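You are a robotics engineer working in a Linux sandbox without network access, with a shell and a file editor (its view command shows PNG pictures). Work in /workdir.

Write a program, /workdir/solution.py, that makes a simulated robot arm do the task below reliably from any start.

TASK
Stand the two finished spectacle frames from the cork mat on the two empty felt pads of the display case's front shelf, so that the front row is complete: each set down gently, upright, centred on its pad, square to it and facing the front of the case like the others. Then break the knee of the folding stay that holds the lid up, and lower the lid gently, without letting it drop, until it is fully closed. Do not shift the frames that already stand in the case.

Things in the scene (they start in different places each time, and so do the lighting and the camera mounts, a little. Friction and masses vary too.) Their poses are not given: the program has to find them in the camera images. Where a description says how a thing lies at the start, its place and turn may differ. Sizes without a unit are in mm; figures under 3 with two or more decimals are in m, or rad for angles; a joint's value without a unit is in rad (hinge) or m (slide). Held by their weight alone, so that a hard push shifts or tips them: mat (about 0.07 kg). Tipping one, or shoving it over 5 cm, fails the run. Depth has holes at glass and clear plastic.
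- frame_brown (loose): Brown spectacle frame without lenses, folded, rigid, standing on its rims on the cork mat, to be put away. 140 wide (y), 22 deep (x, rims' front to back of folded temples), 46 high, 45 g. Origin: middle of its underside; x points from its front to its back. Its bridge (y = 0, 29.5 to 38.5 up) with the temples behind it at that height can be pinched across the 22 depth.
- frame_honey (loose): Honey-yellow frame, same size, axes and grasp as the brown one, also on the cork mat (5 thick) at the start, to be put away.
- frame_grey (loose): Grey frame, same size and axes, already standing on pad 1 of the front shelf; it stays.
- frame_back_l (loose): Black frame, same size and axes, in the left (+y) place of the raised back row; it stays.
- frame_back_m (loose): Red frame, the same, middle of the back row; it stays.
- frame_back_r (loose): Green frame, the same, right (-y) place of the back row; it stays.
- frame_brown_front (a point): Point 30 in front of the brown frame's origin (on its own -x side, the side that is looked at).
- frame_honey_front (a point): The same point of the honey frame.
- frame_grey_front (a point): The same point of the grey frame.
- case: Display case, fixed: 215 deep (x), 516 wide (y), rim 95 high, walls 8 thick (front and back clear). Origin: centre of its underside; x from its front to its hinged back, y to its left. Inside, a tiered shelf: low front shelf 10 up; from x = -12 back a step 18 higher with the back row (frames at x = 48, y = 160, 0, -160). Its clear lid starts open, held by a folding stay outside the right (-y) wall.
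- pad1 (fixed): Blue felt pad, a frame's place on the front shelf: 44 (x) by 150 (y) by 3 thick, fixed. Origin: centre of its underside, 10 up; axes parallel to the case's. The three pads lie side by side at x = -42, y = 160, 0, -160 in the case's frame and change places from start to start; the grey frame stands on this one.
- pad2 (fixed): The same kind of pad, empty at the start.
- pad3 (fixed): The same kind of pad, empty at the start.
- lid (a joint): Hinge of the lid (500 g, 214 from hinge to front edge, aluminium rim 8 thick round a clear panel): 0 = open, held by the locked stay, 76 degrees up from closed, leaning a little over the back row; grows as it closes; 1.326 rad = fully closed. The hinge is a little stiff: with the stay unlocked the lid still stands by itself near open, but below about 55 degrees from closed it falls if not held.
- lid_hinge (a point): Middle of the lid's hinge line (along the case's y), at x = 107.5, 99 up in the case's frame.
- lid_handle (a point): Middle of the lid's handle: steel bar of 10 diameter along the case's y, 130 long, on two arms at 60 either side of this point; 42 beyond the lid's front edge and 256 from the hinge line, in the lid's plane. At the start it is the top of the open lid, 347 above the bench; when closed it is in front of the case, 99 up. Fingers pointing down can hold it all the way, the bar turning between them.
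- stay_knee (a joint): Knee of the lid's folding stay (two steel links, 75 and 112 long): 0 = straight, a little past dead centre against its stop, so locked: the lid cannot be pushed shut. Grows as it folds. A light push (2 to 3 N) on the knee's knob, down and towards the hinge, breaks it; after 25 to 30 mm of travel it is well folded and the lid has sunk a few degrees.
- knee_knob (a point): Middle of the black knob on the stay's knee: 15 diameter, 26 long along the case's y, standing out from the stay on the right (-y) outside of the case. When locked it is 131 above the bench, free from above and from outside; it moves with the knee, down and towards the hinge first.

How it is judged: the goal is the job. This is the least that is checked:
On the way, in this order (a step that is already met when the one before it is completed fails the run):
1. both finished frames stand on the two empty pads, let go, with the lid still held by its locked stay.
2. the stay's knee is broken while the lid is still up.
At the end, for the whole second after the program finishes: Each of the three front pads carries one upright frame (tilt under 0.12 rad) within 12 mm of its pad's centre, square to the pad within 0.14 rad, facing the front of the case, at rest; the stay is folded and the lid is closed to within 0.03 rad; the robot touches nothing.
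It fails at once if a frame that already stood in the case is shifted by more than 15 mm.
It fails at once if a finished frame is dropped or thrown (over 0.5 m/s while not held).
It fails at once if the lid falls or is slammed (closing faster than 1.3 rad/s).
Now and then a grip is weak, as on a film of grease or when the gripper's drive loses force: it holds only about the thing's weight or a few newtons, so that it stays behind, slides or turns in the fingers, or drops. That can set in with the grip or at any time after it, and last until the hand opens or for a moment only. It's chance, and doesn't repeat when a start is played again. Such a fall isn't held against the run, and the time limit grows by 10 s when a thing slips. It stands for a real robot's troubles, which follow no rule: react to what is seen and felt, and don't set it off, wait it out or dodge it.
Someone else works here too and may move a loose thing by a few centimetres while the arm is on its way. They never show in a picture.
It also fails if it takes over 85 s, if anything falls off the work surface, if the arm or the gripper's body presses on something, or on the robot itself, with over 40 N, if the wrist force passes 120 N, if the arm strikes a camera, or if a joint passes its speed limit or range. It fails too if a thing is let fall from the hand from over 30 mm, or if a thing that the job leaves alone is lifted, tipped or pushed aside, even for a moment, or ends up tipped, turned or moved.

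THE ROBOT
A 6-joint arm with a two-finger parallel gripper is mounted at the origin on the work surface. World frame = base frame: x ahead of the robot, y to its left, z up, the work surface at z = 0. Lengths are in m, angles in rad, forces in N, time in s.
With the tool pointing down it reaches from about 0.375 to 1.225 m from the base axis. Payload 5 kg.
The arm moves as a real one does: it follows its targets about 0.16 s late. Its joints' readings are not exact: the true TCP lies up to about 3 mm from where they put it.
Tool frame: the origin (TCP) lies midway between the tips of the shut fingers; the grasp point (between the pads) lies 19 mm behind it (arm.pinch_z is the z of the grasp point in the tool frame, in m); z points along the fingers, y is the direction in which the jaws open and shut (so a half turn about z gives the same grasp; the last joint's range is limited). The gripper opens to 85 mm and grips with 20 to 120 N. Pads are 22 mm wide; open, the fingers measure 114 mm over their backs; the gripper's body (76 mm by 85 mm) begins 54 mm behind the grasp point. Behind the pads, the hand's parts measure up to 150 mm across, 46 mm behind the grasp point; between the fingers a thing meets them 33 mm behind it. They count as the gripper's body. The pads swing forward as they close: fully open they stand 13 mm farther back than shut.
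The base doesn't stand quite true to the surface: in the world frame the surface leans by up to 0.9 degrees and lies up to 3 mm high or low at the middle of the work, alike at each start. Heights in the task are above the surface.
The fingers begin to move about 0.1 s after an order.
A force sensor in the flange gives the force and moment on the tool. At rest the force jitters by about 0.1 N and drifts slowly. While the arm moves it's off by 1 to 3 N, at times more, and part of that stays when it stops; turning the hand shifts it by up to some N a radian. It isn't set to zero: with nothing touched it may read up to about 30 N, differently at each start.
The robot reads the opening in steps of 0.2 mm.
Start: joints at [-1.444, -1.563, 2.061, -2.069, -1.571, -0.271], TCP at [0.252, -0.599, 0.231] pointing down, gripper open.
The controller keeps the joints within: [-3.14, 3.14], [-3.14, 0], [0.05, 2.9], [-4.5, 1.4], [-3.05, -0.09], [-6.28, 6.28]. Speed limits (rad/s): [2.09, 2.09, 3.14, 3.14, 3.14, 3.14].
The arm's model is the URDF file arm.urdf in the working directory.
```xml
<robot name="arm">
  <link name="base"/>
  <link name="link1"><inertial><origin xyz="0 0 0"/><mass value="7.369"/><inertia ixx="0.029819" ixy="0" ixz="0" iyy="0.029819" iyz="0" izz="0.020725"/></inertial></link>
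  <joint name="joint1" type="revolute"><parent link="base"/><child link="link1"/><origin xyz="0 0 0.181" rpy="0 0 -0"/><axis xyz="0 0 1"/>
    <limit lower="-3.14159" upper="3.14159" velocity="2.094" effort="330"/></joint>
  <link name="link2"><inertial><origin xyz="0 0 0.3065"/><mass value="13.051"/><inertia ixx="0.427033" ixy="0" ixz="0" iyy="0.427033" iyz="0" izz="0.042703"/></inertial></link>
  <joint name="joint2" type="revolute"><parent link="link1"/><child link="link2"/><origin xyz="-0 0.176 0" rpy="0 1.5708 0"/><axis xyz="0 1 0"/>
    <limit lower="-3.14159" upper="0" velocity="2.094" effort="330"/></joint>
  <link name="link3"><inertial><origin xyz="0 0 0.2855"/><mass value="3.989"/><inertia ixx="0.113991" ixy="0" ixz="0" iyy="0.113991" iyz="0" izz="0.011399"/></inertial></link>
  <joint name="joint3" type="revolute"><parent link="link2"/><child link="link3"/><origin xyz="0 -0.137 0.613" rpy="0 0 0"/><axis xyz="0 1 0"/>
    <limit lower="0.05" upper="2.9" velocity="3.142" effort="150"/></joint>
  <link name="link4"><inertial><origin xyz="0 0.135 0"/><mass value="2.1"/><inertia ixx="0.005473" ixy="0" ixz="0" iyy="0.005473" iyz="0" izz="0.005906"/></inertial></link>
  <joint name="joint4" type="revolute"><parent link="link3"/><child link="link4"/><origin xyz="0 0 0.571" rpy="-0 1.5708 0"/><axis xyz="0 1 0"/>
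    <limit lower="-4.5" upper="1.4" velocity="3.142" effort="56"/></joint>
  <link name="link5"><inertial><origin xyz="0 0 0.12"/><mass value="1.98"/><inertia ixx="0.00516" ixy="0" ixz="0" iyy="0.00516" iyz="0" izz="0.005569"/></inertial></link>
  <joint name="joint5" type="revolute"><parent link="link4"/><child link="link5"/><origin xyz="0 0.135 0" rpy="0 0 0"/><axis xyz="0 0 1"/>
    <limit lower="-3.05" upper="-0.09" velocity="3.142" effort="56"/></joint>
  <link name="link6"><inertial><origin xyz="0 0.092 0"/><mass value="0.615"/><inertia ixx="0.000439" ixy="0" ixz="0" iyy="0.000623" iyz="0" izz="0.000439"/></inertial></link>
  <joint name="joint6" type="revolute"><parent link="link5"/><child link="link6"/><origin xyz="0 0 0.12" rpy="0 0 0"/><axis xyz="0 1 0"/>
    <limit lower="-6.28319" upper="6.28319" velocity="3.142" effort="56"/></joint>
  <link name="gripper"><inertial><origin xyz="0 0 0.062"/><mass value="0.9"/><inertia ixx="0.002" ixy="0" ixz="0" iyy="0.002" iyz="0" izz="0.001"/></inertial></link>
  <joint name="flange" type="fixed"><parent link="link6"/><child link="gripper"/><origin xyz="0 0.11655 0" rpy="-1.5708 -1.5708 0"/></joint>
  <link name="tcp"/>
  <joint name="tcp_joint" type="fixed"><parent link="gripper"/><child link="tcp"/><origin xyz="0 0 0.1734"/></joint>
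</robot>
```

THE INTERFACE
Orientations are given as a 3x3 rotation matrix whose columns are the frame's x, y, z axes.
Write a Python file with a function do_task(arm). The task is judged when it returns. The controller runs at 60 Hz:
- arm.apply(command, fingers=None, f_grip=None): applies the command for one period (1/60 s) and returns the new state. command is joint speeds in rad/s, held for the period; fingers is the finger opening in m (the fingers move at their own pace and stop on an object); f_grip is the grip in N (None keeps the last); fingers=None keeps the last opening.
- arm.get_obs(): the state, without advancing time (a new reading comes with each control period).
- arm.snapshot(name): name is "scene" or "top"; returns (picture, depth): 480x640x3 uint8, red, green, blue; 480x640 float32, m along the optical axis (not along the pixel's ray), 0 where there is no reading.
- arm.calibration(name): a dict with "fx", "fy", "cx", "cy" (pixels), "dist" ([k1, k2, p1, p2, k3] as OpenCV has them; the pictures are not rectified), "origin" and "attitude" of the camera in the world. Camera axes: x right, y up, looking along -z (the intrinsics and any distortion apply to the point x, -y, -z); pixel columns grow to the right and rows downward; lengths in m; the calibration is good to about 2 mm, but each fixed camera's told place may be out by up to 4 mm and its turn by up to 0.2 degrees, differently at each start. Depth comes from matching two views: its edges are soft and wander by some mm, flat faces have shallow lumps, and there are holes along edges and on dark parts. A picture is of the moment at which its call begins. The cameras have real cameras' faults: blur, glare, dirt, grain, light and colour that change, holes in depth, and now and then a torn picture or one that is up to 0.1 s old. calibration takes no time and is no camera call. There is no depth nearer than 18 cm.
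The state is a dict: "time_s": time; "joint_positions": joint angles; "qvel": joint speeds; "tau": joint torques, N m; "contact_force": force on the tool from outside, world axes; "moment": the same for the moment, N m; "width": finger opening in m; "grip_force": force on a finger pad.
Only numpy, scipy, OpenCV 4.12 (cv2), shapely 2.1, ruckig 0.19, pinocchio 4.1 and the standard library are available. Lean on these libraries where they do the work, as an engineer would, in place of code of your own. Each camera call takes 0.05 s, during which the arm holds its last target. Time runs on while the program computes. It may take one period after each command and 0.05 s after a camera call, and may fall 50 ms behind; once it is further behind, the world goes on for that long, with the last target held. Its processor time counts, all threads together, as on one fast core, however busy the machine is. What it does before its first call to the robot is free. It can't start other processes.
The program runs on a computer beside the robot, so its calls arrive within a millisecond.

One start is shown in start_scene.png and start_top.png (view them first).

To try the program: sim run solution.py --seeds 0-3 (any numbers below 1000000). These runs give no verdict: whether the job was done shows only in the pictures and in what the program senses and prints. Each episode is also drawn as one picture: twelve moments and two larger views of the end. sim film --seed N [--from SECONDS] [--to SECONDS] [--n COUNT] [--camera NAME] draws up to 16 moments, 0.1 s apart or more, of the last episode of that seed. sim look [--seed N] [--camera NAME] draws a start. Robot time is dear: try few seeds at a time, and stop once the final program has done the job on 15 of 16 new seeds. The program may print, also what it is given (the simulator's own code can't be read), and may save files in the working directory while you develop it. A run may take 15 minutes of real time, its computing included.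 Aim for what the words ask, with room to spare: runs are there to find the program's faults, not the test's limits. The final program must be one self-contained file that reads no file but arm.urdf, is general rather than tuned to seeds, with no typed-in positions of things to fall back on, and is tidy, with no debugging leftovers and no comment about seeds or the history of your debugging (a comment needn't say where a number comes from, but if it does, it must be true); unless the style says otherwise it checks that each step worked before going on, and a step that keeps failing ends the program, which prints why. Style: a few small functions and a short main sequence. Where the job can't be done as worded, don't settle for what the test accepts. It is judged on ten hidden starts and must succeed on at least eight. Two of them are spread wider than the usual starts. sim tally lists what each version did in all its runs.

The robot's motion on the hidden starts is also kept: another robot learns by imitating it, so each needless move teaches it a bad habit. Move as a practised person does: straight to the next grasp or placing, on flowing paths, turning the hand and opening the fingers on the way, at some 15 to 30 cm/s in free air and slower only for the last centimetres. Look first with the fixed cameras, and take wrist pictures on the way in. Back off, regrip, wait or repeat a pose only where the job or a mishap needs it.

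View /workdir/start_scene.png

View /workdir/start_top.png

```bash
cd /workdir; ls -la; sim --help; sim run --help; sim look --help; sim film --help; nproc; python3 -c "import matplotlib; print(matplotlib.__version__)"; which python python3
```

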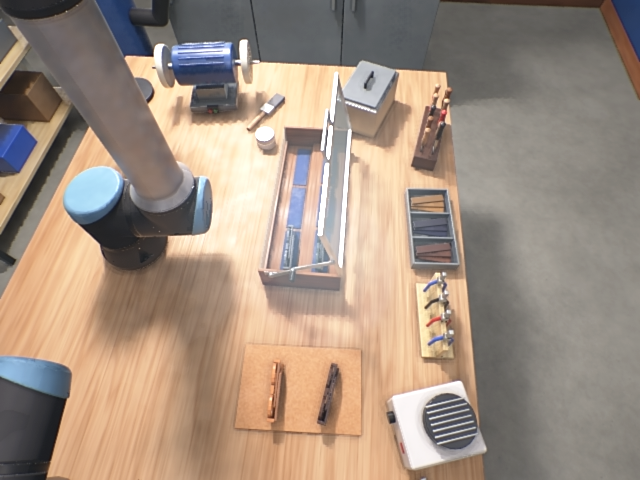

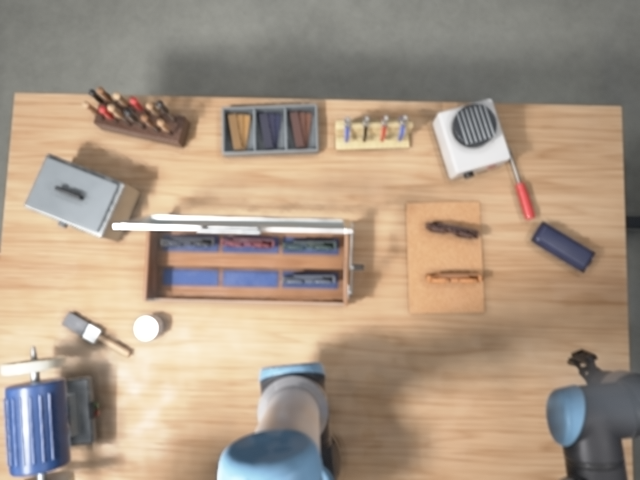

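```text
total 676
drwxr-xr-x  3 agent agent   4096 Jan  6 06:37 .
drwxr-xr-x 23 root  root    4096 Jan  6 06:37 ..
-rw-r--r--  1 agent agent   2861 Jan  1  1970 arm.urdf
drwxr-xr-x  2 agent agent   4096 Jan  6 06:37 pics
-rw-r--r--  1 agent agent 364919 Jan  1  1970 start_scene.png
-rw-r--r--  1 agent agent 303755 Jan  1  1970 start_top.png
usage: sim [-h] {run,look,film,tally} ...

positional arguments:
  {run,look,film,tally}

options:
  -h, --help            show this help message and exit
usage: sim run [-h] [--seeds SEEDS] [--film] program

positional arguments:
  program

options:
  -h, --help     show this help message and exit
  --seeds SEEDS
  --film
usage: sim look [-h] [--seed SEED] [--camera CAMERA]

options:
  -h, --help       show this help message and exit
  --seed SEED
  --camera CAMERA
usage: sim film [-h] [--seed SEED] [--from START] [--to STOP] [--n N]
                [--camera CAMERA]

options:
  -h, --help       show this help message and exit
  --seed SEED
  --from START
  --to STOP
  --n N
  --camera CAMERA
4
/bin/python
/bin/python3
Traceback (most recent call last):
  File "<string>", line 1, in <module>
    import matplotlib; print(matplotlib.__version__)
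    ^^^^^^^^^^^^^^^^^
ModuleNotFoundError: No module named 'matplotlib'
```

```bash
cd /workdir; mkdir -p data; cat > grab.py <<'E'
import numpy as np, pickle, time, os
def do_task(arm):
    d={}
    for n in ("scene","top"):
        d[n]=dict(cal=arm.calibration(n),shots=[arm.snapshot(n) for _ in range(3)])
    d['obs']=arm.get_obs()
    k=len(os.listdir('data'))
    name='data/g%d_%d.pkl'%(k,int(time.time()*1000)%100000)
    pickle.dump(d,open(name,'wb'))
    print(name, d['scene']['cal'],d['top']['cal'],d['obs'],[a for a in dir(arm) if a[0]!='_'],arm.pinch_z)
E
time sim run grab.py --seeds 0-3; ls data pics
```

```text
seed 0: ran (1.6 s)
  peaks (forces smoothed over 0.04 s; joint_speed as a share of its limit): {'wrist_N': 0.04, 'joint_speed': 0.0}
  printed:
    data/g3_58734.pkl {'fx': 391.81, 'fy': 391.29, 'cx': 319.48, 'cy': 238.18, 'dist': array([-0.05131,  0.06301, -0.00028,  0.00131, -0.0217 ]), 'origin': array([ 0.58174115, -0.49714802,  1.04720675]), 'attitude': array([[ 0.99570466, -0.0837994 ,  0.03936872],
           [ 0.09244314,  0.87617038, -0.47305362],
           [ 0.0051479 ,  0.47466106,  0.88015361]])} {'fx': 535.51, 'fy': 535.51, 'cx': 319.5, 'cy': 239.5, 'dist': array([0., 0., 0., 0., 0.]), 'origin': array([ 0.40265999, -0.03718169,  1.42685487]), 'attitude': array([[-0.00597499,  0.99220472, -0.12447524],
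           [-0.99989103, -0.00424761,  0.01413806],
           [ 0.01349913,  0.12454615,  0.99212198]])} {'time_s': 0.3, 'joint_positions': array([-1.44397952, -1.56328655,  2.06121283, -2.06879803, -1.5708138 ,
           -0.27100008]), 'qvel': array([ 0.00017325,  0.00091348,  0.00043208, -0.00051212, -0.00013051,
            0.00017277]), 'tau': array([ 1.58087225e-01, -4.33007753e+01, -4.12124075e+01, -4.08671078e+00,
           -7.14647279e-03, -5.54684463e-04]), 'contact_force': array([ 3.04447724,  5.66431942, -9.58647051]), 'moment': array([ 0.18945016, -0.00592731,  0.04037045]), 'grip_force': 0.0, 'width': 0.085405} ['MotionError', 'apply', 'calibration', 'get_obs', 'pinch_z', 'snapshot'] -0.0187
seed 1: ran (1.6 s)
  peaks (forces smoothed over 0.04 s; joint_speed as a share of its limit): {'wrist_N': 0.04, 'joint_speed': 0.0}
  printed:
    data/g2_58181.pkl {'fx': 391.81, 'fy': 391.29, 'cx': 319.48, 'cy': 238.18, 'dist': array([-0.05131,  0.06301, -0.00028,  0.00131, -0.0217 ]), 'origin': array([ 0.58395295, -0.51957123,  1.0110238 ]), 'attitude': array([[ 0.99475332, -0.09275224,  0.04316071],
           [ 0.10170746,  0.85120049, -0.51489155],
           [ 0.01101892,  0.51657985,  0.85616812]])} {'fx': 535.51, 'fy': 535.51, 'cx': 319.5, 'cy': 239.5, 'dist': array([0., 0., 0., 0., 0.]), 'origin': array([ 0.3874516 , -0.02710032,  1.4492677 ]), 'attitude': array([[-0.02014185,  0.99094076, -0.13278067],
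           [-0.99975407, -0.0187299 ,  0.01187421],
           [ 0.00927967,  0.13298719,  0.99107431]])} {'time_s': 0.3, 'joint_positions': array([-1.44400452, -1.56327914,  2.06121545, -2.06881025, -1.57081071,
           -0.27097903]), 'qvel': array([-0.00078764,  0.00042042,  0.00152608, -0.00024664,  0.00046675,
            0.00013136]), 'tau': array([ 1.61485541e-01, -4.32984568e+01, -4.12162638e+01, -4.09693012e+00,
           -1.19410069e-02, -4.01376104e-03]), 'contact_force': array([ 0.59061961, -5.83093059, -2.46260071]), 'moment': array([ 0.00697202,  0.00526372, -0.00644653]), 'grip_force': 0.0, 'width': 0.085405} ['MotionError', 'apply', 'calibration', 'get_obs', 'pinch_z', 'snapshot'] -0.0187
seed 2: ran (1.6 s)
  peaks (forces smoothed over 0.04 s; joint_speed as a share of its limit): {'wrist_N': 0.04, 'joint_speed': 0.0}
  printed:
    data/g0_58038.pkl {'fx': 391.81, 'fy': 391.29, 'cx': 319.48, 'cy': 238.18, 'dist': array([-0.05131,  0.06301, -0.00028,  0.00131, -0.0217 ]), 'origin': array([ 0.60178559, -0.49274535,  1.03506269]), 'attitude': array([[ 0.9962641 , -0.07333649,  0.04560275],
           [ 0.08613032,  0.88218643, -0.46295644],
           [-0.00627853,  0.46515466,  0.88520717]])} {'fx': 535.51, 'fy': 535.51, 'cx': 319.5, 'cy': 239.5, 'dist': array([0., 0., 0., 0., 0.]), 'origin': array([ 0.39710422, -0.00915334,  1.45220815]), 'attitude': array([[ 0.01461243,  0.99165436, -0.12809415],
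           [-0.99920548,  0.01923273,  0.03490711],
           [ 0.03707939,  0.1274823 ,  0.99114751]])} {'time_s': 0.3, 'joint_positions': array([-1.44403819, -1.56329778,  2.06121057, -2.06880296, -1.5708065 ,
           -0.27099952]), 'qvel': array([ 7.58938909e-04,  4.71953658e-05,  1.02942900e-03, -6.22521081e-04,
           -4.23943516e-04,  2.55653827e-05]), 'tau': array([ 1.55827786e-01, -4.32983189e+01, -4.12185266e+01, -4.09185043e+00,
           -1.29786759e-02, -1.27868082e-03]), 'contact_force': array([-0.126671  , -2.12111248, -8.22503479]), 'moment': array([ 0.04168692, -0.12891711,  0.01412993]), 'grip_force': 0.0, 'width': 0.085405} ['MotionError', 'apply', 'calibration', 'get_obs', 'pinch_z', 'snapshot'] -0.0187
seed 3: ran (1.6 s)
  peaks (forces smoothed over 0.04 s; joint_speed as a share of its limit): {'wrist_N': 0.04, 'joint_speed': 0.0}
  printed:
    data/g1_58097.pkl {'fx': 391.81, 'fy': 391.29, 'cx': 319.48, 'cy': 238.18, 'dist': array([-0.05131,  0.06301, -0.00028,  0.00131, -0.0217 ]), 'origin': array([ 0.60034915, -0.50862351,  1.03636761]), 'attitude': array([[ 0.99421929, -0.0964357 ,  0.04720332],
           [ 0.10726873,  0.87320297, -0.47540508],
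           [ 0.00462794,  0.47772034,  0.87849978]])} {'fx': 535.51, 'fy': 535.51, 'cx': 319.5, 'cy': 239.5, 'dist': array([0., 0., 0., 0., 0.]), 'origin': array([ 0.41035508, -0.02605874,  1.45384194]), 'attitude': array([[ 0.02328078,  0.99464954, -0.10064943],
           [-0.99972198,  0.02353859,  0.00137447],
           [ 0.00373626,  0.10058945,  0.994921  ]])} {'time_s': 0.3, 'joint_positions': array([-1.44399669, -1.56330022,  2.06120357, -2.06879311, -1.57080494,
           -0.27101597]), 'qvel': array([-0.00042048,  0.00049677,  0.00065869, -0.00017554,  0.00092153,
           -0.00060132]), 'tau': array([ 1.60815381e-01, -4.33019841e+01, -4.12098419e+01, -4.09422032e+00,
           -1.03569607e-02,  3.64496656e-03]), 'contact_force': array([2.71835874, 0.21574774, 0.55871308]), 'moment': array([ 0.00019184, -0.03500964,  0.01713862]), 'grip_force': 0.0, 'width': 0.085405} ['MotionError', 'apply', 'calibration', 'get_obs', 'pinch_z', 'snapshot'] -0.0187
4 run
data:
g0_58038.pkl
g1_58097.pkl
g2_58181.pkl
g3_58734.pkl

pics:

real	0m9.073s
user	0m0.032s
sys	0m0.000s
```

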